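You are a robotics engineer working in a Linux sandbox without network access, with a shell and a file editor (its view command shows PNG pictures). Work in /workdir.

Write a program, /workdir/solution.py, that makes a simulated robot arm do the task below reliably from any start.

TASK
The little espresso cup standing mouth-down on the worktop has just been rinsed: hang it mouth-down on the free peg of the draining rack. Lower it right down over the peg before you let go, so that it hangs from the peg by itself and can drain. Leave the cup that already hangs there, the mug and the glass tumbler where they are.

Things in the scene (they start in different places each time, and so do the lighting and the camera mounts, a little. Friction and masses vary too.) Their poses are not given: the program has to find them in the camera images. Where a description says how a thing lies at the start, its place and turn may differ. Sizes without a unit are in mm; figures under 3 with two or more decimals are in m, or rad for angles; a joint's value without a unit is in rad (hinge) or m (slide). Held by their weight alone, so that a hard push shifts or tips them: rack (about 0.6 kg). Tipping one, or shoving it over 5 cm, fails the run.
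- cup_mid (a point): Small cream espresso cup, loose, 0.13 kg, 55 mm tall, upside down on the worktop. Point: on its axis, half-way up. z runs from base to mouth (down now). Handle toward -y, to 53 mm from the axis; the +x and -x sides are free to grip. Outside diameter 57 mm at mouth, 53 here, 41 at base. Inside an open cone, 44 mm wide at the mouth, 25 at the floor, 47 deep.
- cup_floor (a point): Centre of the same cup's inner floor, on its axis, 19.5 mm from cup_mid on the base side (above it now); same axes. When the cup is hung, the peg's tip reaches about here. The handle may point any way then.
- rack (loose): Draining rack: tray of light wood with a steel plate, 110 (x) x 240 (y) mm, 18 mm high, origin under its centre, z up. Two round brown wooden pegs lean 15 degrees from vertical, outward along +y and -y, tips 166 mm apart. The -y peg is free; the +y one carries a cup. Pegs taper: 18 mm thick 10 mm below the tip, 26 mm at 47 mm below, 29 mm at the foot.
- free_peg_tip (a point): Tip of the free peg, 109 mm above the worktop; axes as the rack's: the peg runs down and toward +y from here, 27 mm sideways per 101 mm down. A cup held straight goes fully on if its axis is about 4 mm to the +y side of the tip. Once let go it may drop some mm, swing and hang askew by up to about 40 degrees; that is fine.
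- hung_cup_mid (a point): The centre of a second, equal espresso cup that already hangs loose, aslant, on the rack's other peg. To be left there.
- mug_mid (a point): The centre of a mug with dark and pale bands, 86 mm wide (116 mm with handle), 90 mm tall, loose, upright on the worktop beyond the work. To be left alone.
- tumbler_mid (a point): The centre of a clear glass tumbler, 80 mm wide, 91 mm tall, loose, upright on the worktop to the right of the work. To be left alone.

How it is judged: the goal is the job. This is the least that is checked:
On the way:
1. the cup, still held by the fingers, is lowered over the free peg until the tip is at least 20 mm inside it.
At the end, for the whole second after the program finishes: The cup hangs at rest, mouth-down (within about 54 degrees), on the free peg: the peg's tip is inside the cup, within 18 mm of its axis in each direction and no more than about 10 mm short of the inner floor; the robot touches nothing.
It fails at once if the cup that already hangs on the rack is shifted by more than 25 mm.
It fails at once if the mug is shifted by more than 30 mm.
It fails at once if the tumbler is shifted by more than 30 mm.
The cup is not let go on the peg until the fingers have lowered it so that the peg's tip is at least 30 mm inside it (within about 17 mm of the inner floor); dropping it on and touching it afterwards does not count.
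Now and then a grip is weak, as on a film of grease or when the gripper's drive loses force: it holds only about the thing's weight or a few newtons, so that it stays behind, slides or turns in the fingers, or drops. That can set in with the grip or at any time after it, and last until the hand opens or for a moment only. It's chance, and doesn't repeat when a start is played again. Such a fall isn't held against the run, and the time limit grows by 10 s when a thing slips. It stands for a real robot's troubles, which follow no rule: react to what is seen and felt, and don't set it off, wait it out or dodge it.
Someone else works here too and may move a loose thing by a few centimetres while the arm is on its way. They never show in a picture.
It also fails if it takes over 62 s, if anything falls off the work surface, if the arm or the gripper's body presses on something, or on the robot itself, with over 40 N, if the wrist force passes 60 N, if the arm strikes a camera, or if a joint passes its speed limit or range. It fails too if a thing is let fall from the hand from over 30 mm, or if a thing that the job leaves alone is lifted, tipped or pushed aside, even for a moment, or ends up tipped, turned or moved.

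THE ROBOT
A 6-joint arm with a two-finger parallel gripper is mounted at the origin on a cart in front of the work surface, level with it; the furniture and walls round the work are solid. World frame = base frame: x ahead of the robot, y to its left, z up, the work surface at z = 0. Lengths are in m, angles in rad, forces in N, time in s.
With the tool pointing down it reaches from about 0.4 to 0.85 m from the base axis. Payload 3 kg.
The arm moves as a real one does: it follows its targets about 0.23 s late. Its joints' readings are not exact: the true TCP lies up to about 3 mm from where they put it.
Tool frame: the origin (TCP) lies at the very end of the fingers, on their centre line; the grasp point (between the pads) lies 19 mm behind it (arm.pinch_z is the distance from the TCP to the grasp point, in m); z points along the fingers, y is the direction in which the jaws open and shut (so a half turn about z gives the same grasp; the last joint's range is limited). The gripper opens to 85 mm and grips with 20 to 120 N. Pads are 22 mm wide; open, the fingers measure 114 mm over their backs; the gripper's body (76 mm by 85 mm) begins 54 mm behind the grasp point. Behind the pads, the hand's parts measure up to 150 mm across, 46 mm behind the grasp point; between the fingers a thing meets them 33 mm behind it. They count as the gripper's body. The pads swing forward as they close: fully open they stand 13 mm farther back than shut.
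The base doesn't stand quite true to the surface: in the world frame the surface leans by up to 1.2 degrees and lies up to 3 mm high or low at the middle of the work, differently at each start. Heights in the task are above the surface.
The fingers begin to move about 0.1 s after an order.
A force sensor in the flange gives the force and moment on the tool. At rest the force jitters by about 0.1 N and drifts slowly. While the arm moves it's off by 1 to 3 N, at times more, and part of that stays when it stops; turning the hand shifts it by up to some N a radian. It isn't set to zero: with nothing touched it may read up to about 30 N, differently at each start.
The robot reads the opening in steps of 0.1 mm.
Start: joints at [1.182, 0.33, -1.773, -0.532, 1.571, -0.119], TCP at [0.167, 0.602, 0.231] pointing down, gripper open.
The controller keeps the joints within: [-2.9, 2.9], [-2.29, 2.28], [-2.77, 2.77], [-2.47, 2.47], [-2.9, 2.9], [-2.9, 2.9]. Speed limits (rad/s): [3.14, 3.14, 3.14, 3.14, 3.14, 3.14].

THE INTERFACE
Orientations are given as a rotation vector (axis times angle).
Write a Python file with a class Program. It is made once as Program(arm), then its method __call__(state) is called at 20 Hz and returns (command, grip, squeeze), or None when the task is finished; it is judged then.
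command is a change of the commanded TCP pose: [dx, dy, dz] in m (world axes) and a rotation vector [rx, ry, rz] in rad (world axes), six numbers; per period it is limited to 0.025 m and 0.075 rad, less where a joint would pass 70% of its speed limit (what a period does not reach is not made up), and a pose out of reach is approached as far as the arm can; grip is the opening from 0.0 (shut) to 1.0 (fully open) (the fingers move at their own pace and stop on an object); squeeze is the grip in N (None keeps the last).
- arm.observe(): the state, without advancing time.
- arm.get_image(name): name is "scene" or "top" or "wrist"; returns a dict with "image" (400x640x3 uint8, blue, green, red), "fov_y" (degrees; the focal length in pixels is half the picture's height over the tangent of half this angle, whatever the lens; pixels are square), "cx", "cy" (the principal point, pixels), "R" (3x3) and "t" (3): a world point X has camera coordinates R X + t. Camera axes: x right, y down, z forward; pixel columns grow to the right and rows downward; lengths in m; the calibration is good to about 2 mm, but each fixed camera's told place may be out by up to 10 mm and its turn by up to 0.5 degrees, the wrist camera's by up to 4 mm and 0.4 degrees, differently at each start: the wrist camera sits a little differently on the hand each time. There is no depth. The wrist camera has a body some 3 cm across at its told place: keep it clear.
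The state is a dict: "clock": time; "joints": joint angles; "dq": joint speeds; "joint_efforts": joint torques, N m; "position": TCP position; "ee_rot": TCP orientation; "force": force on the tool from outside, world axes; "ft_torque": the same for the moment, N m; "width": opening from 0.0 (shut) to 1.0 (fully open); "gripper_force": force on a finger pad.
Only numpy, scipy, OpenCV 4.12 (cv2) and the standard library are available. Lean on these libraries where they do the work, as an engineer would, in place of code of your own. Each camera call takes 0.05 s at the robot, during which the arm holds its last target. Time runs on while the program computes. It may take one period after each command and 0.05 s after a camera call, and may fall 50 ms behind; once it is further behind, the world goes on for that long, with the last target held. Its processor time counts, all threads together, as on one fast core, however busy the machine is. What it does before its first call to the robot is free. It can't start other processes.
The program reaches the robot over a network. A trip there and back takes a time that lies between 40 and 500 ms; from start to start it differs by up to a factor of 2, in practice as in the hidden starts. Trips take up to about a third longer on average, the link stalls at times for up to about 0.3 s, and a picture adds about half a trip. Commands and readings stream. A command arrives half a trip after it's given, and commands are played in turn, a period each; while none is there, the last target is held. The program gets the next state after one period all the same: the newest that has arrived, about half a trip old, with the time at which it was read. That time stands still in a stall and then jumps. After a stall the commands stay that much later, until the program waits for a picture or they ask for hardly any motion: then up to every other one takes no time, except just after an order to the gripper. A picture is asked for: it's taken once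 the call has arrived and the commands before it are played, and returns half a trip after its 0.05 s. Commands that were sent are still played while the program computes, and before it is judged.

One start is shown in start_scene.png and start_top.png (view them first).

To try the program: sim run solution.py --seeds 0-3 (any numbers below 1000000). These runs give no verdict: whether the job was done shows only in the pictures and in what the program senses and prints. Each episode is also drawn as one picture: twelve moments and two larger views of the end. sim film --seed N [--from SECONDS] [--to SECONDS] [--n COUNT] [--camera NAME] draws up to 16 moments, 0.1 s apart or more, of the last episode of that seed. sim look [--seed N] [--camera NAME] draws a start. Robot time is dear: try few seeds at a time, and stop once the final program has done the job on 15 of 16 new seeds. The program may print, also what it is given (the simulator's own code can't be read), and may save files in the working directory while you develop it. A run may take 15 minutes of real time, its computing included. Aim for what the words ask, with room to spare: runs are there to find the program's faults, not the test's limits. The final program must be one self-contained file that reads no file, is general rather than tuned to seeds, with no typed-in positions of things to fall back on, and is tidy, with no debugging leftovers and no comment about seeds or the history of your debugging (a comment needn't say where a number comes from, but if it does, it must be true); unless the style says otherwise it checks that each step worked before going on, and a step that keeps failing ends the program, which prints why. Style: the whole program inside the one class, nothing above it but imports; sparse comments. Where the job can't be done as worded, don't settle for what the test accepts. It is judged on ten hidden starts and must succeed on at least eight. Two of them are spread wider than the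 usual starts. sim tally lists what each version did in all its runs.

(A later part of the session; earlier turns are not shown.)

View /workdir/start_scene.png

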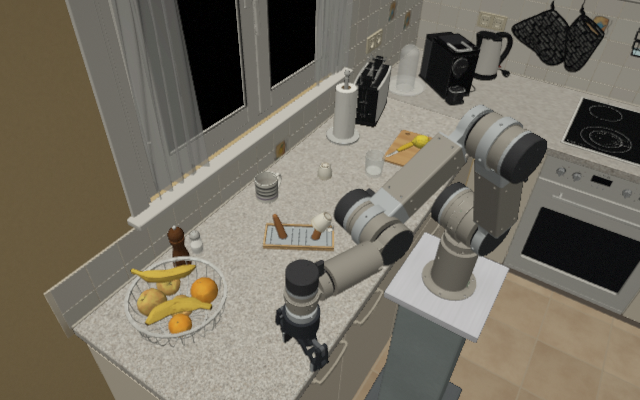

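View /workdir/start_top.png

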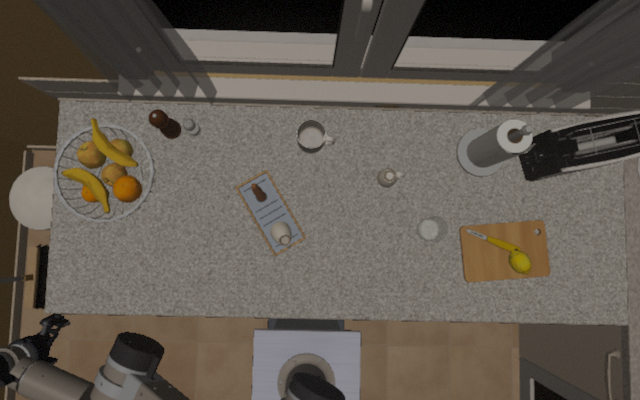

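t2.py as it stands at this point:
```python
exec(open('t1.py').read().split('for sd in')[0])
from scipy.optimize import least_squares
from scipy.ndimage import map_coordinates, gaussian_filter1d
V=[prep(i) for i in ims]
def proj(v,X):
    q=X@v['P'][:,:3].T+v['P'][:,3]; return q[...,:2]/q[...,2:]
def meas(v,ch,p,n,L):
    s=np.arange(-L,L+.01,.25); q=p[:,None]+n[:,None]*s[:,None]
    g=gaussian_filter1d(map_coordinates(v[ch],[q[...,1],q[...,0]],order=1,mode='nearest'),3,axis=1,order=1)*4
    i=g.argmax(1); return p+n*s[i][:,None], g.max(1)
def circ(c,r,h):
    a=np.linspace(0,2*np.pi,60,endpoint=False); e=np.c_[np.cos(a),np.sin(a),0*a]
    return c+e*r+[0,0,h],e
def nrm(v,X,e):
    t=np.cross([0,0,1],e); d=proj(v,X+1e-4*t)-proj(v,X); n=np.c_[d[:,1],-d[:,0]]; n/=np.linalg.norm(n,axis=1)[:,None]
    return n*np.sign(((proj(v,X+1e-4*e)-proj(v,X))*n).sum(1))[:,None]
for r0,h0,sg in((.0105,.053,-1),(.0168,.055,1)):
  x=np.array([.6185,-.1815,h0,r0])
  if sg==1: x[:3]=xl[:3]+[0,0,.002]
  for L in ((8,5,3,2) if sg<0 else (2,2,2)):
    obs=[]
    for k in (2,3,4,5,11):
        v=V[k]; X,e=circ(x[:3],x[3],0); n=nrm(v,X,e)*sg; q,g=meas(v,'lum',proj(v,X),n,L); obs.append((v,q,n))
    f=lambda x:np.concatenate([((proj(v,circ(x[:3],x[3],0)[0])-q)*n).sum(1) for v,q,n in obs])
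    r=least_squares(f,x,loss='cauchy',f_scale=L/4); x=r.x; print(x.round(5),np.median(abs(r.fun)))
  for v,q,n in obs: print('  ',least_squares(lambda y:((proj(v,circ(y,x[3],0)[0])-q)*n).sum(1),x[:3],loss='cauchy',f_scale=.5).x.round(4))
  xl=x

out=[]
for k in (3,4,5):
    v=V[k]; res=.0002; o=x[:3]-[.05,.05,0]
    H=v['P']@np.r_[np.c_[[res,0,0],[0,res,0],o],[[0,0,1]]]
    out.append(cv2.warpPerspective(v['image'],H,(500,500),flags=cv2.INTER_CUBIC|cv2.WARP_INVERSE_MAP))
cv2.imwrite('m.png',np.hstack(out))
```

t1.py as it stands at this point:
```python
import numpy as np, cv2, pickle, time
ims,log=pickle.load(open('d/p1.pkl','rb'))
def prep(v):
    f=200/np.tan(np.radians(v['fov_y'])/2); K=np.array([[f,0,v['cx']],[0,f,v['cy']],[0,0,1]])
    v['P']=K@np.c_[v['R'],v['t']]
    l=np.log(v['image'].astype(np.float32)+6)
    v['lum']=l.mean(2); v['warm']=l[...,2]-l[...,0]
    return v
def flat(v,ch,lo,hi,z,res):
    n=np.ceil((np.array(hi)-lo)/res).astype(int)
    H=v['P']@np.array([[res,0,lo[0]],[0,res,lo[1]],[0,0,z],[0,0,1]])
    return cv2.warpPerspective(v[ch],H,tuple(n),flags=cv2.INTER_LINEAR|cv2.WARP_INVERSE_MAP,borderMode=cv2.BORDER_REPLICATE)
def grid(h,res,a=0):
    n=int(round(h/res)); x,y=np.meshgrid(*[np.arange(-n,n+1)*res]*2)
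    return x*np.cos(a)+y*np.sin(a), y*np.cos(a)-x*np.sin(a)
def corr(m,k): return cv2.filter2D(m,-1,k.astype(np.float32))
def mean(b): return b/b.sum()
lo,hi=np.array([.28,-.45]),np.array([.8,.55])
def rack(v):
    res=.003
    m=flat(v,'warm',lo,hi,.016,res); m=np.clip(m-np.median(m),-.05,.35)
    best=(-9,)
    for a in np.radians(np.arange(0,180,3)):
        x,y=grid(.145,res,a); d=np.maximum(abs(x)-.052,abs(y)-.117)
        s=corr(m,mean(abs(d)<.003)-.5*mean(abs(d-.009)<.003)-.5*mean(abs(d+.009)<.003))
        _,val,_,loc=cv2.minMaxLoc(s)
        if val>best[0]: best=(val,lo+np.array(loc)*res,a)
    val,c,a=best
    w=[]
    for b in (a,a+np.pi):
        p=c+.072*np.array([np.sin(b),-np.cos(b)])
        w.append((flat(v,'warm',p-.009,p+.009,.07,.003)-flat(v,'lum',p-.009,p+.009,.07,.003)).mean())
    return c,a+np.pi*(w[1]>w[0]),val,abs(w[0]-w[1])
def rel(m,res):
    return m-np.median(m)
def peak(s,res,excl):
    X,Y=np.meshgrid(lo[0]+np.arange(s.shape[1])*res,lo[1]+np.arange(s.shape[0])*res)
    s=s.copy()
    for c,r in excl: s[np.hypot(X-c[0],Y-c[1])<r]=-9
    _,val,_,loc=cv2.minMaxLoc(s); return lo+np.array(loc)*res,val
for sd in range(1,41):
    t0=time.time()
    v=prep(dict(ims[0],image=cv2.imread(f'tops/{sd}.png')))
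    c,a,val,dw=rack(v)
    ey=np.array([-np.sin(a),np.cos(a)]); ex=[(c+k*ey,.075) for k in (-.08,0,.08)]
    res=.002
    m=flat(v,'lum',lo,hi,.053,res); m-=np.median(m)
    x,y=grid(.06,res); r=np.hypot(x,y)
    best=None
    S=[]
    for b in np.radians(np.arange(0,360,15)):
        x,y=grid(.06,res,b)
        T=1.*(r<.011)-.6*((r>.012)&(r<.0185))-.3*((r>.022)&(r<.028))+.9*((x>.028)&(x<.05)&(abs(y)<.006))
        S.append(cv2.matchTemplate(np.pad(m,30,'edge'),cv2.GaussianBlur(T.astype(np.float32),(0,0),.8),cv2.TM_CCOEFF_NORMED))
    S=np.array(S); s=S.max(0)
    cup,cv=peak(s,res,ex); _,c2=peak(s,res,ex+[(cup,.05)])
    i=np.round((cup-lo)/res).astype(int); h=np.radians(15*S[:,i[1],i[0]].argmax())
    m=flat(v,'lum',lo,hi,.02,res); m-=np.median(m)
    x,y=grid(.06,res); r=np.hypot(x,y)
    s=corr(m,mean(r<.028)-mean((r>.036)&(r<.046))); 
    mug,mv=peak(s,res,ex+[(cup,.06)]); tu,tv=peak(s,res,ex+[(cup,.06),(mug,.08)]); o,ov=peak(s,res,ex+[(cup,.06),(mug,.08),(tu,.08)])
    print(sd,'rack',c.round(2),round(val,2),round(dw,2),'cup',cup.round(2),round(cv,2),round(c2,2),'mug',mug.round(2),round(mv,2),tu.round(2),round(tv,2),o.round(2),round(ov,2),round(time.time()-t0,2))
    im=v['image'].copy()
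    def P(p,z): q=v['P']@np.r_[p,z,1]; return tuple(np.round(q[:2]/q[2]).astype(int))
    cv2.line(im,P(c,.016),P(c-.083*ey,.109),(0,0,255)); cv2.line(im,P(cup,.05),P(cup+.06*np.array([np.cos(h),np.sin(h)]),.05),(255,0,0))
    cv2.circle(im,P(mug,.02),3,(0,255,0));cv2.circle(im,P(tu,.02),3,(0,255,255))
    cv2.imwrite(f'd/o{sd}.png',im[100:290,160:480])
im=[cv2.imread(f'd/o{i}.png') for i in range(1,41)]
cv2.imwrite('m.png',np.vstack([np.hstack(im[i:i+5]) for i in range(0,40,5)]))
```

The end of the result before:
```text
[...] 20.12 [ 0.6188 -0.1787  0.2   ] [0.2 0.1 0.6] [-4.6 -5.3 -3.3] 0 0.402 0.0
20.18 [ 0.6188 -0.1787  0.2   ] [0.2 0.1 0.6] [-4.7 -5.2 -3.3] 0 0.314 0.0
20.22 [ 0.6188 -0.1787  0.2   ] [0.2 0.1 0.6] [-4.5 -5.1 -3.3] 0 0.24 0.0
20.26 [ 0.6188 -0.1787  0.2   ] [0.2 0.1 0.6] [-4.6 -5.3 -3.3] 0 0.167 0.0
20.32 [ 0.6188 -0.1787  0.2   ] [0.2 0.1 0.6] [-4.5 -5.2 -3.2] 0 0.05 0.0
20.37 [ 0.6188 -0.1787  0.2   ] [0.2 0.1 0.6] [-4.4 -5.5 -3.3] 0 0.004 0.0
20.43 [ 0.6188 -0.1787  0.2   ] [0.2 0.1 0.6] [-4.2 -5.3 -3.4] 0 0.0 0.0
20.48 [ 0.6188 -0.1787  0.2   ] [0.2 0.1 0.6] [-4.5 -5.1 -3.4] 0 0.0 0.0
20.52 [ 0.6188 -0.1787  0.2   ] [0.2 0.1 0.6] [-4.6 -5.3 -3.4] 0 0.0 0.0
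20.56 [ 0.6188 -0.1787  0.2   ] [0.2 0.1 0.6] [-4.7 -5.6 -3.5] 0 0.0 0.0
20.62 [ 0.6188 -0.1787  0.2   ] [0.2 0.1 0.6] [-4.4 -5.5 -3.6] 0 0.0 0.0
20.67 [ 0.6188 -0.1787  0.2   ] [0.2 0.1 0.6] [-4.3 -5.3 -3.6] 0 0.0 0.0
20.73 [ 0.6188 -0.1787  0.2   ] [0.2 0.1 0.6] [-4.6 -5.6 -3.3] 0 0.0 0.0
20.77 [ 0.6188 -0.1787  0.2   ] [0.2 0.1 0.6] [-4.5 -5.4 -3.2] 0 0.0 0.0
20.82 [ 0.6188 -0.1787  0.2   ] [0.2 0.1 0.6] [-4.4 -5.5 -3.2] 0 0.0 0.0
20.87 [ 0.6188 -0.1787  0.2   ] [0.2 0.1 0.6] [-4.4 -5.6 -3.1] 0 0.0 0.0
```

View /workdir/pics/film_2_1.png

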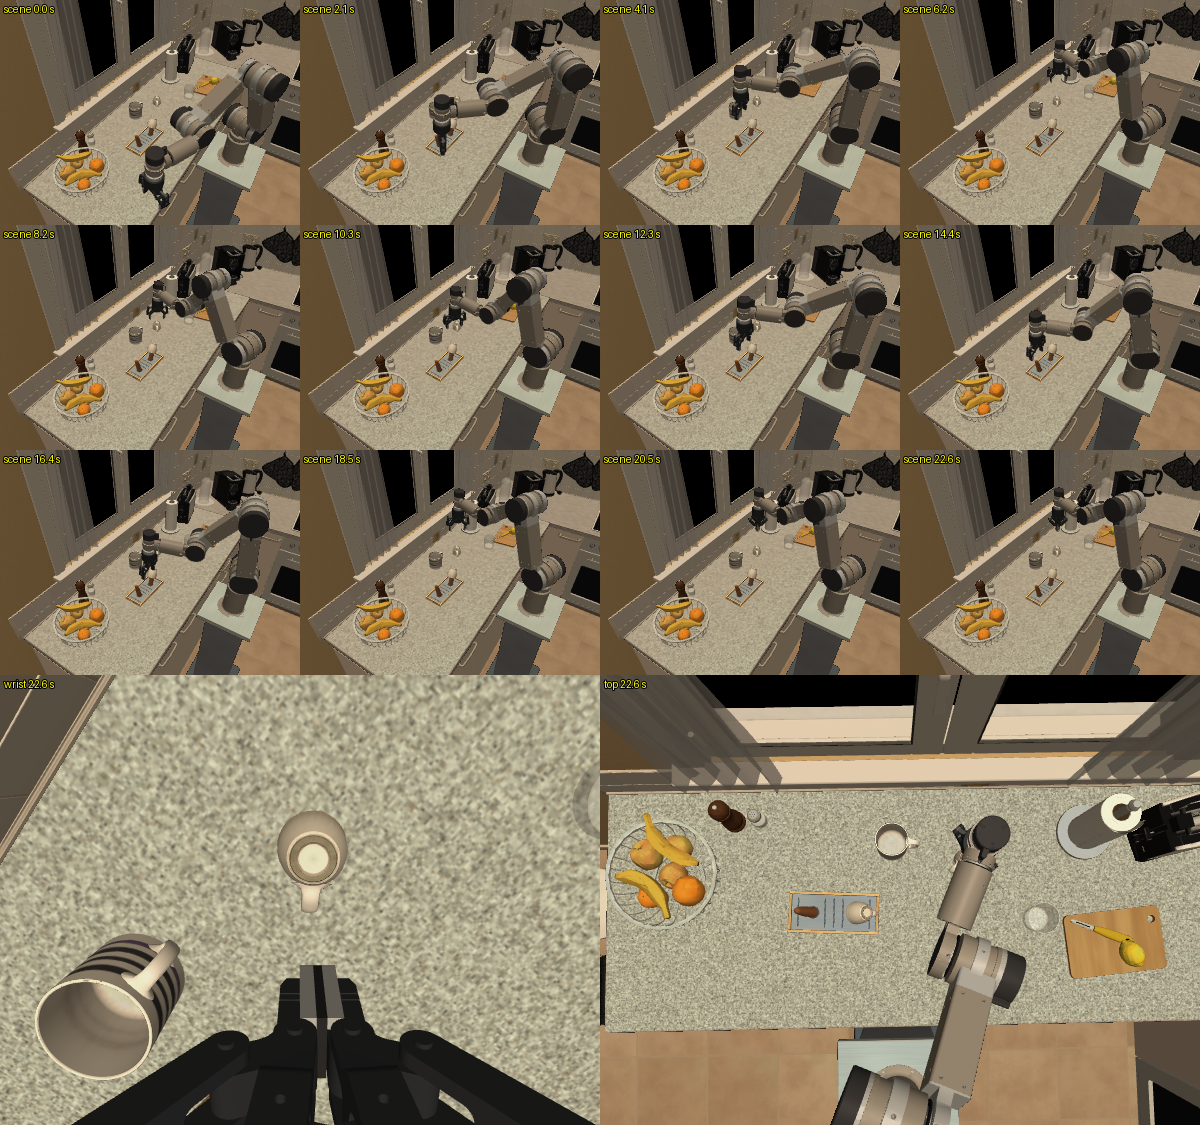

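```bash
cd /workdir; sed -i 's/\[.6185,-.1815,h0,r0\]/[.6265,-.1905,h0,r0]/' t2.py; python3 t2.py; cat > t3.py <<'E'
exec(open('t2.py').read().split('for r0,h0')[0])
from scipy.spatial.transform import Rotation as Ro
def pegpts(prof):
    a=np.linspace(0,2*np.pi,48,endpoint=False); ax=np.array([0,.258,-.966]); e2=np.array([0,.966,.258])
    return np.concatenate([np.array([0,-.083,.109])+ax*d+r*(np.outer(np.cos(a),[1,0,0])+np.outer(np.sin(a),e2)) for d,r in prof])
def outline(v,X):
    p=proj(v,X); h=cv2.convexHull(p.astype(np.float32),returnPoints=False)[:,0]; h2=np.roll(h,-1)
    d=p[h2]-p[h]; L=np.linalg.norm(d,axis=1); s=np.r_[0,np.cumsum(L)]; u=np.arange(0,s[-1],4); i=np.searchsorted(s,u,'right')-1
    n=np.c_[-d[i,1],d[i,0]]/L[i,None]
    return h[i],h2[i],((u-s[i])/L[i])[:,None],n
def model(x):
    R=Ro.from_rotvec(x[3:6]*[1,1,0])*Ro.from_euler('z',x[5]); W=lambda X:R.apply(X)+x[:3]
    box=np.array([[i*x[6],j*x[7],k] for i in(-1,1) for j in(-1,1) for k in (.001,x[8])])
    peg=pegpts([(.0,x[9]),(.002,x[10]),(.005,x[11]),(.01,x[12]),(.047,x[13]),(.102,x[14])])
    sl=np.array([[xx,y+s*x[18],x[17]] for y in (-x[16],-x[15],0,x[15],x[16]) for s in(-1,1) for xx in np.linspace(-.035,.035,12)])
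    return W(box),W(peg),W(sl),R
x=np.array([.484,.169,0,0,0,3.10,.055,.12,.017,.003,.0055,.0075,.009,.013,.0145,.024,.096,.008,.0015]); x0=x.copy()
for L in (14,10,6,3,2,2):
    obs=[]
    for k in (6,7,8,9,10):
        v=V[k]; M=model(x)
        for j in (0,1):
            a,b,w,n=outline(v,M[j]); p=proj(v,M[j][a]*(1-w)+M[j][b]*w); q,g=meas(v,'warm',p,n,L); ok=g>.08
            obs.append((v,j,a[ok],b[ok],w[ok],q[ok],n[ok]))
        sg=np.tile(np.repeat([-1,1],12),5)[:,None]; p=proj(v,M[2]); t=proj(v,M[2]+M[3].apply([1e-4,0,0]))-p; n=np.c_[t[:,1],-t[:,0]]; n/=np.linalg.norm(n,axis=1)[:,None]
        n*=np.sign(((proj(v,M[2]+M[3].apply([0,1e-4,0]))-p)*n).sum(1))[:,None]*sg
        q,g=meas(v,'lum',p,n,L); a=np.nonzero(g>.08)[0]; obs.append((v,2,a,a,0,q[a],n[a]))
    def f(x):
        M=model(x); w=np.full(19,300.); w[:6]=0; w[[6,7,17]]=1e5
        if L>3: w[6:]=1e5
        return np.concatenate([((proj(v,M[j][a]*(1-w)+M[j][b]*w)-q)*n).sum(1) for v,j,a,b,w,q,n in obs]+[(x-x0)*w])
    r=least_squares(f,x,loss='soft_l1' if L>3 else 'cauchy',f_scale=L/4,x_scale='jac'); x=r.x; print((x*1000).round(1),np.median(abs(r.fun)))
E
python3 t3.py
```

```text
[ 0.6283  -0.19221  0.05103  0.0108 ] 0.39322132525709197
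[ 0.62836 -0.19224  0.05115  0.01103] 0.3111642630399577
[ 0.62826 -0.19217  0.05079  0.01104] 0.268308989363921
[ 0.62819 -0.19213  0.05061  0.01106] 0.25382342516940226
   [ 0.6279 -0.1921  0.0501]
   [ 0.6281 -0.1921  0.0508]
   [ 0.6285 -0.1923  0.0513]
   [ 0.6286 -0.1922  0.0503]
   [ 0.6275 -0.1919  0.0497]
[ 0.62809 -0.19206  0.05169  0.01747] 0.19121394124507654
[ 0.62826 -0.1922   0.05168  0.01762] 0.2425064087872113
[ 0.62823 -0.19219  0.05145  0.01767] 0.27079956512309244
   [ 0.6279 -0.1922  0.0515]
   [ 0.6281 -0.1922  0.0515]
   [ 0.6283 -0.1921  0.0513]
   [ 0.6286 -0.1922  0.0507]
   [ 0.6277 -0.1922  0.0515]
[ 4.9140e+02  1.6330e+02  8.0000e-01  1.4200e+01 -1.2000e+00  3.0916e+03
  5.5000e+01  1.2000e+02  1.7000e+01  3.0000e+00  5.5000e+00  7.5000e+00
  9.0000e+00  1.3000e+01  1.4500e+01  2.4000e+01  9.6000e+01  8.0000e+00
  1.5000e+00] 0.5598410834454111
[ 4.912e+02  1.627e+02  1.200e+00 -2.900e+00  2.150e+01  3.094e+03
  5.500e+01  1.200e+02  1.700e+01  3.000e+00  5.500e+00  7.500e+00
  9.000e+00  1.300e+01  1.450e+01  2.400e+01  9.600e+01  8.000e+00
  1.500e+00] 0.3828747880660609
[ 4.9130e+02  1.6270e+02  1.4000e+00 -5.0000e+00  2.0100e+01  3.0941e+03
  5.5000e+01  1.2000e+02  1.7000e+01  3.0000e+00  5.5000e+00  7.5000e+00
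  9.0000e+00  1.3000e+01  1.4500e+01  2.4000e+01  9.6000e+01  8.0000e+00
  1.5000e+00] 0.34661187846896196
[ 4.9120e+02  1.6290e+02  2.8000e+00 -7.4000e+00  2.0900e+01  3.0938e+03
  5.5000e+01  1.2000e+02  1.4900e+01  3.0000e+00  5.5000e+00  7.2000e+00
  8.5000e+00  1.2600e+01  1.4200e+01  2.4000e+01  9.6000e+01  8.0000e+00
  1.6000e+00] 0.24759658163649886
[ 4.9120e+02  1.6290e+02  2.8000e+00 -7.6000e+00  2.1100e+01  3.0937e+03
  5.5000e+01  1.2000e+02  1.4900e+01  3.0000e+00  5.5000e+00  7.2000e+00
  8.5000e+00  1.2600e+01  1.4300e+01  2.4000e+01  9.6000e+01  8.0000e+00
  1.6000e+00] 0.25131871604432854
[ 4.9120e+02  1.6290e+02  2.8000e+00 -7.5000e+00  2.1000e+01  3.0937e+03
  5.5000e+01  1.2000e+02  1.4900e+01  3.0000e+00  5.5000e+00  7.2000e+00
  8.5000e+00  1.2600e+01  1.4300e+01  2.4000e+01  9.6000e+01  8.0000e+00
  1.6000e+00] 0.2522332898848193
```

```bash
cd /workdir; cat > solution.py <<'E'
import cv2
import numpy as np
from scipy.ndimage import gaussian_filter1d, map_coordinates
from scipy.optimize import least_squares
from scipy.spatial.transform import Rotation


class Program:
    """Hangs the espresso cup mouth-down on the free peg of the draining rack.

    Poses are 4x4 matrices. The cup's frame has its origin in the middle of the
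    mouth, z toward the base and x toward the handle.
    """

    DT = 0.05
    UP = np.array([0.0, 0.0, 1.0])
    SEARCH_CENTRE, SEARCH_HALF = np.array([0.53, 0.0]), np.array([0.25, 0.46])
    OPENING = 0.085
    SQUEEZE = 40.0
    TRAVEL_Z = 0.17
    GRIP_HEIGHT = 0.012
    CUP_DEPTH = 0.047
    RING_R, RING_Z = 0.0176, 0.054
    DISC_R, DISC_Z = 0.011, 0.053
    TIP = np.array([0.0, -0.083, 0.109])
    PEG_AXIS = np.array([0.0, 0.258, -0.966])
    PEG_PROFILE = [(0, 0.003), (0.002, 0.0055), (0.005, 0.0072), (0.01, 0.0085), (0.047, 0.0126), (0.102, 0.0143)]
    SEAT_OFFSET = 0.005
    TRIES = 4

    class Retry(Exception):
        """A step did not work; the job is taken up again from where things are."""

    def __init__(self, arm):
        self.arm = arm
        self.state = arm.observe()
        self.target = self.hand()
        self.grip = 1.0
        self.held_width = None
        self.steps = self.job()

    def __call__(self, state):
        self.state = state
        command = next(self.steps, None)
        return None if command is None else (command, self.grip, self.SQUEEZE)

    def say(self, text):
        print(f"{self.state['clock']:5.1f} s: {text}")

    # Geometry

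    @staticmethod
    def pose(position=(0, 0, 0), rotvec=(0, 0, 0)):
        T = np.eye(4)
        T[:3, :3] = Rotation.from_rotvec(rotvec).as_matrix()
        T[:3, 3] = position
        return T

    @staticmethod
    def apply(T, points):
        return np.asarray(points) @ T[:3, :3].T + T[:3, 3]

    @staticmethod
    def unit(v):
        return v / (np.linalg.norm(v, axis=-1, keepdims=True) + 1e-12)

    @staticmethod
    def wrap(angle):
        return (angle + np.pi) % (2 * np.pi) - np.pi

    @staticmethod
    def heading(v):
        return np.arctan2(v[1], v[0])

    @staticmethod
    def level(angle):
        return np.array([np.cos(angle), np.sin(angle), 0.0])

    @staticmethod
    def circle(n):
        a = np.linspace(0, 2 * np.pi, n, endpoint=False)
        return np.c_[np.cos(a), np.sin(a), np.zeros(n)]

    def upright(self, position, yaw=0.0):
        return self.pose(position, self.UP * yaw)

    def down(self, position, yaw):
        return self.upright(position, yaw) @ self.pose(rotvec=(np.pi, 0, 0))

    def shifted(self, T, offset):
        return self.pose(offset) @ T

    def hand(self):
        return self.pose(self.state["position"], self.state["ee_rot"])

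    # Pictures

    def picture(self, name):
        view = self.arm.get_image(name)
        self.state = self.arm.observe()
        f = view["image"].shape[0] / 2 / np.tan(np.radians(view["fov_y"]) / 2)
        K = np.array([[f, 0, view["cx"]], [0, f, view["cy"]], [0, 0, 1]])
        log = np.log(view["image"].astype(np.float32) + 6)
        view.update(P=K @ np.c_[view["R"], view["t"]], eye=-view["R"].T @ view["t"], hand=self.hand())
        for key, channel in (("light", log.mean(2)), ("warm", log[..., 2] - log[..., 0])):
            view[key] = channel - np.median(channel)
        return view

    @staticmethod
    def project(view, points):
        q = points @ view["P"][:, :3].T + view["P"][:, 3]
        return q[..., :2] / q[..., 2:]

    @staticmethod
    def rectify(view, channel, plane, half, res):
        """Resamples a channel on the xy plane of a pose, with its origin in the middle."""
        nx, ny = np.round(np.broadcast_to(half, 2) / res).astype(int)
        H = view["P"] @ plane @ np.array([[res, 0, -nx * res], [0, res, -ny * res], [0, 0, 0], [0, 0, 1]])
        return cv2.warpPerspective(view[channel], H, (2 * nx + 1, 2 * ny + 1),
                                   flags=cv2.INTER_LINEAR | cv2.WARP_INVERSE_MAP)

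    @staticmethod
    def grid(half, res, yaw=0.0):
        nx, ny = np.round(np.broadcast_to(half, 2) / res).astype(int)
        x, y = np.meshgrid(np.arange(-nx, nx + 1) * res, np.arange(-ny, ny + 1) * res)
        return x * np.cos(yaw) + y * np.sin(yaw), y * np.cos(yaw) - x * np.sin(yaw)

    def match(self, view, channel, plane, half, res, template, size, yaws=(0.0,), avoid=(), clip=(-1.0, 1.0)):
        """Best normalised correlation of template(x, y) on a plane: (score, pose)."""
        x, y = self.grid(half, res)
        pad = round(size / res) * res
        flat = np.clip(self.rectify(view, channel, plane, np.array([x.max(), y.max()]) + pad, res), *clip)
        spots = self.apply(plane, np.dstack([x, y, 0 * x]))
        banned = np.zeros(x.shape, bool)
        for centre, radius in avoid:
            banned |= np.linalg.norm(spots[..., :2] - centre[:2], axis=2) < radius
        best = (-1.0, plane)
        for yaw in yaws:
            pattern = cv2.GaussianBlur(template(*self.grid(size, res, yaw)).astype(np.float32), (0, 0), 0.8)
            score = np.where(banned, -1, cv2.matchTemplate(flat, pattern, cv2.TM_CCOEFF_NORMED))
            i = np.unravel_index(score.argmax(), score.shape)
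            if score[i] > best[0]:
                best = (float(score[i]), plane @ self.upright((x[i], y[i], 0), yaw))
        return best

    def outline(self, view, T, points, channel):
        """Edge samples on the silhouette of a convex body that is higher in the channel than its ground."""
        px = self.project(view, self.apply(T, points))
        a = cv2.convexHull(px.astype(np.float32), returnPoints=False)[:, 0]
        b = np.roll(a, -1)
        side = px[b] - px[a]
        run = np.r_[0, np.cumsum(np.linalg.norm(side, axis=1))]
        at = np.arange(0, run[-1], max(4.0, run[-1] / 150))
        i = np.searchsorted(run, at, "right") - 1
        w = ((at - run[i]) / np.diff(run)[i])[:, None]
        return points[a[i]] * (1 - w) + points[b[i]] * w, self.unit(np.c_[-side[i, 1], side[i, 0]]), channel

    def marking(self, view, T, points, rising, channel):
        """Edge samples on a line in a model's xy plane; the channel rises along the given directions."""
        px = self.project(view, self.apply(T, points))
        along = self.project(view, self.apply(T, points + 1e-4 * np.cross(self.UP, rising))) - px
        across = self.project(view, self.apply(T, points + 1e-4 * rising)) - px
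        normal = self.unit(np.c_[along[:, 1], -along[:, 0]])
        return points, normal * np.sign((normal * across).sum(1))[:, None], channel

    def fit(self, view, T, model, sigma, reaches):
        """Pulls a model's edges onto the picture's: (pose, share of each edge group that was found)."""
        step = np.zeros(6)
        for reach in reaches:
            now = T @ self.pose(step[:3], step[3:])
            offsets = np.arange(-reach, reach + 0.1, 0.25)
            rows = []
            for group, (points, normals, channel) in enumerate(model(view, now)):
                px = self.project(view, self.apply(now, points))
                line = px[:, None] + normals[:, None] * offsets[:, None]
                values = map_coordinates(view[channel], [line[..., 1], line[..., 0]], order=1, mode="nearest")
                slope = 4 * gaussian_filter1d(values, 3, axis=1, order=1, mode="nearest")
                inside = ((px > 2) & (px < np.array(view[channel].shape[::-1]) - 3)).all(1)
                edge = px + normals * offsets[slope.argmax(1)][:, None]
                rows.append(np.c_[points, normals, edge, slope.max(1) > 0.035, np.full(len(px), group)][inside])
            rows = np.vstack(rows)
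            seen = rows[:, 7] > 0

            def misfit(s):
                px = self.project(view, self.apply(T @ self.pose(s[:3], s[3:]), rows[:, :3]))
                return ((px - rows[:, 5:7]) * rows[:, 3:5]).sum(1) * seen

            def residuals(s):
                scale = max(reach / 4, 0.5)
                r = misfit(s) / scale
                return np.r_[np.sign(r) * np.sqrt(np.log1p(r * r)), s / sigma]

            step = least_squares(residuals, step, x_scale=[1e-3] * 3 + [1e-2] * 3, max_nfev=12).x
        good = seen & (np.abs(misfit(step)) < 1.0)
        shares = [good[rows[:, 8] == g].sum() / max((rows[:, 8] == g).sum(), 10) for g in range(group + 1)]
        return T @ self.pose(step[:3], step[3:]), np.array(shares)

    # The rack

    def rack_edges(self, view, T):
        tray = np.array([[x, y, z] for x in (-0.055, 0.055) for y in (-0.12, 0.12) for z in (0.001, 0.015)])
        across = self.circle(48) @ np.array([[1, 0, 0], np.cross([1, 0, 0], self.PEG_AXIS), [0, 0, 0]])
        peg = np.vstack([self.TIP + d * self.PEG_AXIS + r * across for d, r in self.PEG_PROFILE])
        slots = np.array([[x, y + 0.0016 * side, 0.008, 0, side, 0] for y in (-0.096, -0.024, 0, 0.024, 0.096)
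                          for side in (-1, 1) for x in np.linspace(-0.035, 0.035, 12)])
        return [self.outline(view, T, tray, "warm"), self.outline(view, T, peg, "warm"),
                self.marking(view, T, slots[:, :3], slots[:, 3:], "light")]

    def match_rack(self, view, plane, half, res, yaws):
        def frame(x, y):
            d = np.maximum(abs(x) - 0.052, abs(y) - 0.117)
            return (abs(d) < 0.0035) - 0.35 * (abs(d) < 0.01)

        top = self.pose((0, 0, 0.015))
        score, T = self.match(view, "warm", plane @ top, half, res, frame, 0.14, yaws, clip=(0.0, 0.35))
        return score, T @ np.linalg.inv(top)

    def find_rack(self, view):
        plane = self.upright(self.rack[:3, 3], self.heading(self.rack[:3, 0]))
        _, T = self.match_rack(view, plane, 0.07, 0.002, np.radians(np.arange(-30, 31, 2)))
        return self.fit(view, T, self.rack_edges, [0.01] * 3 + [0.004, 0.004, 0.1], (10, 6, 4, 2, 2))

    def survey(self):
        """Rough places of everything, from the top camera."""
        view = self.picture("top")
        table = self.pose(np.r_[self.SEARCH_CENTRE, 0])
        score, rack = self.match_rack(view, table, self.SEARCH_HALF, 0.003, np.radians(np.arange(0, 180, 3)))
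        ends = [rack, rack @ self.upright((0, 0, 0), np.pi)]
        pegs = [end @ self.pose(self.TIP + 0.04 * self.PEG_AXIS) for end in ends]
        brown = [(self.rectify(view, "warm", p, 0.009, 0.003) - self.rectify(view, "light", p, 0.009, 0.003)).mean()
                 for p in pegs]
        self.rack = ends[int(np.argmax(brown))]

        def cup(x, y):
            r = np.hypot(x, y)
            return (self.base_pattern(x, y) - 0.3 * ((r > 0.022) & (r < 0.028))
                    + 0.9 * ((x > 0.028) & (x < 0.05) & (abs(y) < 0.006)))

        def mug(x, y):
            r = np.hypot(x, y)
            return 0.6 * (r < 0.03) - ((r > 0.035) & (r < 0.044)) + 0.7 * ((x > 0.048) & (x < 0.073) & (abs(y) < 0.008))

        def tumbler(x, y):
            return 1.3 * (np.hypot(x, y) < 0.031) - 0.3 * (np.hypot(x, y) < 0.042)

        taken = [(self.apply(self.rack, (0, y, 0)), 0.075) for y in (-0.08, 0, 0.08)]
        turns = np.radians(np.arange(0, 360, 15))
        found = []
        for template, z, size, yaws in ((cup, 0.053, 0.06, turns), (mug, 0.04, 0.078, turns), (tumbler, 0.02, 0.055, [0])):
            found.append(self.match(view, "light", self.shifted(table, z * self.UP), self.SEARCH_HALF, 0.0025,
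                                    template, size, yaws, taken))
            taken.append((found[-1][1][:3, 3], size))
        (cup_score, base), (_, mug_pose), (_, tumbler_pose) = found
        self.cup = base @ self.pose((0, 0, -0.053))
        self.bystanders = [(mug_pose[:3, 3], 0.043), (self.apply(mug_pose, (0.06, 0, 0)), 0.014),
                           (tumbler_pose[:3, 3], 0.042)]
        self.say(f"survey {score:.2f} {[round(s, 2) for s, _ in found]}")
        return score > 0.2 and cup_score > 0.25

    # The cup

    def base_pattern(self, x, y):
        r = np.hypot(x, y)
        return (r < self.DISC_R) - 0.6 * ((r > self.DISC_R) & (r < self.RING_R))

    def cup_edges(self, view, T):
        out = self.circle(60)
        return [self.marking(view, T, out * self.DISC_R + self.DISC_Z * self.UP, -out, "light"),
                self.marking(view, T, out * self.RING_R + self.RING_Z * self.UP, out, "light")]

    def find_base(self, view, guesses, half, tilt_sigma):
        """The cup's pose from the rings on its base, near one of the guesses; None if not seen."""
        def rings(x, y):
            r = np.hypot(x, y)
            return self.base_pattern(x, y) + 0.5 * ((r > self.RING_R) & (r < 0.0205))

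        lift = self.pose(self.RING_Z * self.UP)
        score, T = max((self.match(view, "light", g @ lift, half, 0.001, rings, 0.021) for g in guesses),
                       key=lambda m: m[0])
        T, shares = self.fit(view, T @ np.linalg.inv(lift), self.cup_edges,
                             [0.01] * 3 + [tilt_sigma] * 2 + [1e-3], (5, 3, 2, 2))
        self.say(f"base {score:.2f} {shares.round(2)} {T[:3, 3].round(4)} {T[:3, 2].round(3)}")
        return T if score > 0.5 and shares.mean() > 0.45 else None

    def with_handle(self, view, cup):
        """Turns the cup's pose so that x points at the handle, which is bright and smooth."""
        patch = np.array([[x, y, z] for x, z in zip(np.linspace(0.032, 0.046, 8), np.linspace(0.043, 0.039, 8))
                          for y in np.linspace(-0.004, 0.004, 7)])
        turned = [cup @ self.upright((0, 0, 0), a) for a in np.radians(np.arange(0, 360, 3))]
        px = np.array([self.project(view, self.apply(T, patch)) for T in turned])
        light, warm = (map_coordinates(view[c], [px[..., 1], px[..., 0]], order=1) for c in ("light", "warm"))
        grain = np.abs(np.diff(light.reshape(len(turned), 8, 7), 2, axis=1)).mean((1, 2))
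        score = gaussian_filter1d(np.minimum(light, 0.3).mean(1) + np.minimum(warm, 0.15).mean(1) - 3 * grain, 1.5, mode="wrap")
        self.say(f"handle {score.max():.2f} {np.percentile(score, 85):.2f}")
        return turned[score.argmax()]

    def cup_in_hand(self, view):
        """The held cup's pose in the tool frame."""
        pivot = self.pose((0, 0, -0.008))
        guesses = [view["hand"] @ pivot @ self.pose(rotvec=(0, a, 0)) @ np.linalg.inv(pivot) @ self.carried
                   for a in np.radians(np.arange(-30, 31, 10))]
        cup = self.find_base(view, guesses, 0.015, 0.1)
        if cup is None:
            raise self.Retry("the cup is not where the fingers should hold it")
        return np.linalg.inv(view["hand"]) @ cup

    # Motion

    def wait(self, seconds):
        for _ in range(round(seconds / self.DT)):
            self.check_hold()
            yield np.zeros(6)

    def check_hold(self):
        if self.held_width is not None and self.held_width - self.state["width"] * self.OPENING > 0.012:
            raise self.Retry("the cup slipped out of the fingers")

    def command(self, T):
        turn = Rotation.from_matrix(T[:3, :3] @ self.target[:3, :3].T).as_rotvec()
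        step = np.r_[T[:3, 3] - self.target[:3, 3], turn]
        self.target = T
        return step

    def move(self, goal, speed=0.3, stop=None):
        """Eases to a pose, round the base, turning the way that the last joint allows."""
        def coordinates(T):
            azimuth = self.heading(T[:3, 3])
            swing = Rotation.align_vectors(T[:3, 2], -self.UP)[0]
            yaw = self.heading(swing.inv().apply(T[:3, 0]))
            return np.r_[np.hypot(*T[:2, 3]), azimuth, T[2, 3], azimuth + self.wrap(yaw - azimuth), swing.as_rotvec()]

        a, b = coordinates(self.target), coordinates(goal)
        d = b - a
        length = np.linalg.norm([d[0], d[1] * max(a[0], b[0]), d[2]])
        n = int(np.ceil(max(length / speed, np.linalg.norm(d[3:]) / 1.3, 0.1) / self.DT))
        ramp = min(n, 6)
        pace = np.convolve(np.ones(n), np.ones(ramp))
        for u in np.cumsum(pace) / pace.sum():
            self.check_hold()
            if stop and stop():
                return False
            c = a + u * d
            T = self.pose(rotvec=c[4:]) @ self.down((0, 0, 0), c[3])
            yield self.command(self.shifted(T, c[0] * self.level(c[1]) + c[2] * self.UP))
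        return True

    def settle(self, tolerance=0.0015, stop=None):
        """Waits until the readings show the arm at its target, or at rest short of it."""
        for tick in range(40):
            error = np.linalg.inv(self.target) @ self.hand()
            off = np.linalg.norm(error[:3, 3]) + 0.15 * Rotation.from_matrix(error[:3, :3]).magnitude()
            if stop and stop():
                return False
            if tick > 2 and off < tolerance or tick > 20 and np.abs(self.state["dq"]).max() < 0.01:
                break
            yield from self.wait(self.DT)
        return True

    def look(self, goal, speed=0.3):
        yield from self.move(goal, speed)
        yield from self.settle(0.003)
        return self.picture("wrist")

    def rise(self, z, speed=0.2):
        if self.target[2, 3] < z:
            yield from self.move(self.shifted(self.target, (z - self.target[2, 3]) * self.UP), speed)

    def feeler(self, limit):
        rest = self.state["force"].copy()
        return lambda: np.linalg.norm(self.state["force"] - rest) > limit

    def set_fingers(self, grip):
        self.grip, self.held_width = grip, None
        start, widths = self.state["width"], []
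        for _ in range(50):
            yield from self.wait(self.DT)
            widths.append((self.state["clock"], self.state["width"]))
            recent = [w for t, w in widths if t > self.state["clock"] - 0.2]
            if len(recent) > 2 and np.ptp(recent) < 0.003 and (abs(recent[-1] - start) > 0.03 or abs(start - grip) < 0.03):
                break

    def choose_yaw(self, point, options, obstacles):
        """The cheapest of (yaw, cost) once room for the open hand and the wrist's range are counted."""
        azimuth = self.heading(point)
        present = self.wrap(self.heading(self.target[:3, 0]) - self.heading(self.target[:3, 3]))

        def total(option):
            yaw, cost = option
            jaws = self.level(yaw + np.pi / 2)[:2]
            for centre, radius in obstacles:
                d = centre[:2] - point[:2]
                room = np.linalg.norm(d - jaws * np.clip(d @ jaws, -0.058, 0.058)) - 0.02 - radius
                cost += 100 * max(0, 0.03 - room)
            twist = self.wrap(yaw - azimuth)
            camera_reach = (point + 0.09 * self.level(yaw))[0]
            return cost + 0.1 * abs(twist - present) + 20 * max(0, abs(twist) - 2.6) + 30 * max(0, camera_reach - 0.73)

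        return min(options, key=total)[0]

    # The job

    def grasp_pose(self, cup):
        pegs = [(self.apply(self.rack, (0, -0.075, 0)), 0.02), (self.apply(self.rack, (0, 0.085, 0)), 0.045)]
        handle = self.heading(cup[:3, 0])
        options = [(handle + side + skew, cost + abs(skew)) for side, cost in ((np.pi, 0), (0, 0.3))
                   for skew in np.radians(np.arange(-40, 41, 5))]
        yaw = self.choose_yaw(cup[:3, 3], options, self.bystanders + pegs)
        return self.down(self.apply(cup, self.GRIP_HEIGHT * self.UP), yaw)

    def find_standing(self, view):
        cup = self.find_base(view, [self.upright(self.cup[:3, 3])], 0.08, 0.002)
        if cup is None:
            raise self.Retry("the cup is not standing where it was last seen")
        return cup

    def pick(self):
        yield from self.rise(self.TRAVEL_Z)
        grasp = self.grasp_pose(self.cup)
        view = yield from self.look(grasp @ self.pose((-0.05, 0, -self.TRAVEL_Z + self.GRIP_HEIGHT)), 0.4)
        self.cup = self.with_handle(view, self.find_standing(view))
        grasp = self.grasp_pose(self.cup)
        yield from self.move(grasp @ self.pose((0, 0, -0.125)))
        view = yield from self.look(grasp @ self.pose((0, 0, -0.06)), 0.12)
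        cup = self.find_standing(view)
        shift = cup[:3, 3] - self.cup[:3, 3]
        self.cup = self.shifted(self.cup, shift)
        if np.linalg.norm(shift[:2]) > 0.01:
            raise self.Retry("the cup has been moved")
        grasp = self.shifted(grasp, shift)
        bumped = self.feeler(10)
        yield from self.move(grasp @ self.pose((0, 0, -0.05)), 0.07)
        if not ((yield from self.move(grasp, 0.06, bumped)) and (yield from self.settle(stop=bumped))):
            raise self.Retry("the fingers met something on the way down")
        yield from self.set_fingers(0.0)
        width = self.state["width"] * self.OPENING
        self.say(f"width {width:.4f}")
        if not 0.048 < width < 0.062:
            raise self.Retry(f"the fingers closed to {1000 * width:.0f} mm, not on the cup's sides")
        self.held_width = width
        self.carried = np.linalg.inv(grasp) @ self.cup
        self.carried = self.cup_in_hand(self.picture("wrist"))

    def seat_pose(self, yaw):
        """The hand's pose that has the held cup straight and fully down on the peg."""
        mouth = self.apply(self.rack, self.TIP + (0, self.SEAT_OFFSET, -self.CUP_DEPTH))
        hand = self.down((0, 0, 0), yaw)
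        axis = hand[:3, :3] @ self.carried[:3, 2]
        hand = self.pose(rotvec=Rotation.align_vectors(self.UP, axis)[0].as_rotvec()) @ hand
        return self.shifted(hand, mouth - self.apply(hand, self.carried[:3, 3]))

    def hang(self):
        yield from self.rise(self.TRAVEL_Z, 0.15)
        along = self.heading(self.rack[:3, 1])
        options = [(along + side + skew, cost + 0.5 * abs(skew)) for side, cost in ((0, 0), (np.pi, 0.1))
                   for skew in np.radians(np.arange(-90, 91, 10))]
        tip = self.apply(self.rack, self.TIP)
        yaw = self.choose_yaw(tip, options, self.bystanders)
        view = yield from self.look(self.down(np.r_[tip[:2], self.TRAVEL_Z] - 0.035 * self.level(yaw), yaw), 0.25)
        self.carried = self.cup_in_hand(view)
        self.rack, shares = self.find_rack(view)
        self.say(f"rack {shares.round(2)} {self.apply(self.rack, self.TIP).round(4)} {self.rack[:3, 2].round(3)} carried {self.carried[:3, 3].round(4)} {self.carried[:3, 2].round(3)}")
        seat = self.seat_pose(yaw)
        view = yield from self.look(self.shifted(seat, (self.CUP_DEPTH + 0.015) * self.UP), 0.1)
        self.carried = self.cup_in_hand(view)
        rack, shares = self.find_rack(view)
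        self.say(f"rack {shares.round(2)} {self.apply(rack, self.TIP).round(4)} {rack[:3, 2].round(3)} carried {self.carried[:3, 3].round(4)} {self.carried[:3, 2].round(3)}")
        seat = self.seat_pose(yaw)
        touched = self.feeler(6)
        yield from self.move(self.shifted(seat, 0.008 * self.UP), 0.03, touched)
        yield from self.settle()
        for _ in range(7):
            self.say(f"z {(self.hand()[:3, 3] - seat[:3, 3]).round(4)} f {self.state['force'].round(1)} w {self.state['width']:.3f}")
            if touched():
                break
            yield from self.move(self.shifted(self.target, -0.002 * self.UP))
            yield from self.wait(0.7)
        view = self.picture("wrist")
        self.carried = self.cup_in_hand(view)
        self.say(f"carried {self.carried[:3, 3].round(4)} {self.carried[:3, 2].round(3)}")
        yield from self.set_fingers(1.0)
        yield from self.wait(0.5)
        self.picture("wrist")
        yield from self.move(self.shifted(self.target, 0.09 * self.UP), 0.08)
        yield from self.settle()
        self.picture("wrist")

    def job(self):
        if not self.survey():
            self.say("giving up: the top camera does not show the rack and the cup")
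            return
        for _ in range(self.TRIES):
            try:
                yield from self.pick()
                yield from self.hang()
                self.say("the cup hangs on the peg")
                return
            except self.Retry as why:
                self.say(why)
                self.picture("wrist")
                yield from self.set_fingers(1.0)
        self.say("giving up")
E
cat > mk.sh <<'E'
#!/bin/bash
# dev copy of the solution that also saves its pictures and states
cp solution.py dev.py
cat >> dev.py <<'F'

import pickle, time
Base = Program
class Program(Base):
    def __init__(s, arm):
        s.ims=[]; s.log=[]; s.name=f'/workdir/d/run_{time.time():.3f}.pkl'; print(s.name)
        super().__init__(arm)
    def picture(s, n):
        v=super().picture(n)
        s.ims.append({**{k:v[k] for k in ('image','R','t','cx','cy','fov_y')},'st':dict(s.state),'name':n,'rack':getattr(s,'rack',None),'cup':getattr(s,'cup',None),'carried':getattr(s,'carried',None)})
        return v
    def dump(s): pickle.dump((s.ims,s.log),open(s.name,'wb'))
    def __call__(s, st):
        try: r=super().__call__(st)
        except Exception:
            s.dump(); raise
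        s.log.append((dict(st),s.target[:3,3].copy(),s.grip))
        if r is None or len(s.log)%100==0: s.dump()
        return r
F
E
chmod +x mk.sh; cat > off.py <<'E'
import numpy as np, cv2, pickle, glob, sys, time
from solution import Program
np.set_printoptions(suppress=True,linewidth=200)
class Arm:
    def __init__(s,v): s.v=v
    def observe(s): return s.v['st']
    def get_image(s,n): return dict(s.v)
def load(v):
    p=Program(Arm(v)); return p
def tile(im,n,f='m.png'):
    im=list(im)+[np.zeros_like(im[0])]*(-len(im)%n)
    cv2.imwrite(f,np.vstack([np.hstack(im[i:i+n]) for i in range(0,len(im),n)]))
def runs(): return sorted(glob.glob('d/run_*.pkl'))
def rd(f): return pickle.load(open(f,'rb'))
E
cat > t4.py <<'E'
from off import *
ims,_=rd('d/p1.pkl'); out=[]
for sd in range(1,41):
    p=load(dict(ims[0],image=cv2.imread(f'tops/{sd}.png'))); t=time.time(); p.survey(); v=p.picture('top'); im=v['image'].copy()
    P=lambda X:tuple(np.round(p.project(v,np.array(X))).astype(int))
    cv2.line(im,P(p.rack[:3,3]),P(p.apply(p.rack,p.TIP)),(0,0,255)); cv2.line(im,P(p.apply(p.cup,(0,0,.05))),P(p.apply(p.cup,(.06,0,.05))),(255,0,0))
    for c,r in p.bystanders: cv2.circle(im,P(c),int(r*340),(0,255,0))
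    out.append(im[100:290,160:480])
print(time.time()-t); tile(out,5)
E
python3 t4.py | cut -c9- | paste - - - -
```

View /workdir/m.png

```text
 survey 0.66 [0.49, 0.72, 0.74]	 survey 0.52 [0.52, 0.71, 0.84]	 survey 0.60 [0.42, 0.8, 0.77]	 survey 0.62 [0.58, 0.74, 0.79]
 survey 0.47 [0.62, 0.74, 0.73]	 survey 0.56 [0.58, 0.78, 0.81]	 survey 0.65 [0.6, 0.7, 0.77]	 survey 0.57 [0.6, 0.76, 0.76]
 survey 0.49 [0.56, 0.75, 0.78]	 survey 0.56 [0.58, 0.81, 0.74]	 survey 0.65 [0.42, 0.71, 0.76]	 survey 0.55 [0.68, 0.73, 0.74]
 survey 0.65 [0.62, 0.73, 0.8]	 survey 0.65 [0.47, 0.74, 0.77]	 survey 0.62 [0.59, 0.76, 0.77]	 survey 0.53 [0.61, 0.78, 0.72]
 survey 0.64 [0.55, 0.7, 0.78]	 survey 0.55 [0.54, 0.73, 0.77]	 survey 0.43 [0.58, 0.76, 0.71]	 survey 0.57 [0.43, 0.68, 0.68]
 survey 0.50 [0.57, 0.75, 0.72]	 survey 0.52 [0.64, 0.78, 0.78]	 survey 0.59 [0.56, 0.69, 0.75]	 survey 0.62 [0.62, 0.71, 0.77]
 survey 0.62 [0.53, 0.74, 0.78]	 survey 0.58 [0.6, 0.74, 0.79]	 survey 0.52 [0.57, 0.73, 0.68]	 survey 0.60 [0.63, 0.72, 0.77]
 survey 0.56 [0.63, 0.74, 0.76]	 survey 0.54 [0.46, 0.71, 0.66]	 survey 0.56 [0.5, 0.54, 0.68]	 survey 0.61 [0.46, 0.72, 0.74]
 survey 0.54 [0.53, 0.77, 0.74]	 survey 0.54 [0.67, 0.78, 0.75]	 survey 0.62 [0.6, 0.73, 0.8]	 survey 0.61 [0.52, 0.72, 0.81]
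 survey 0.61 [0.57, 0.72, 0.81]	 survey 0.65 [0.61, 0.75, 0.82]	 survey 0.53 [0.57, 0.75, 0.81]	 survey 0.57 [0.64, 0.72, 0.84]
52531433105
```

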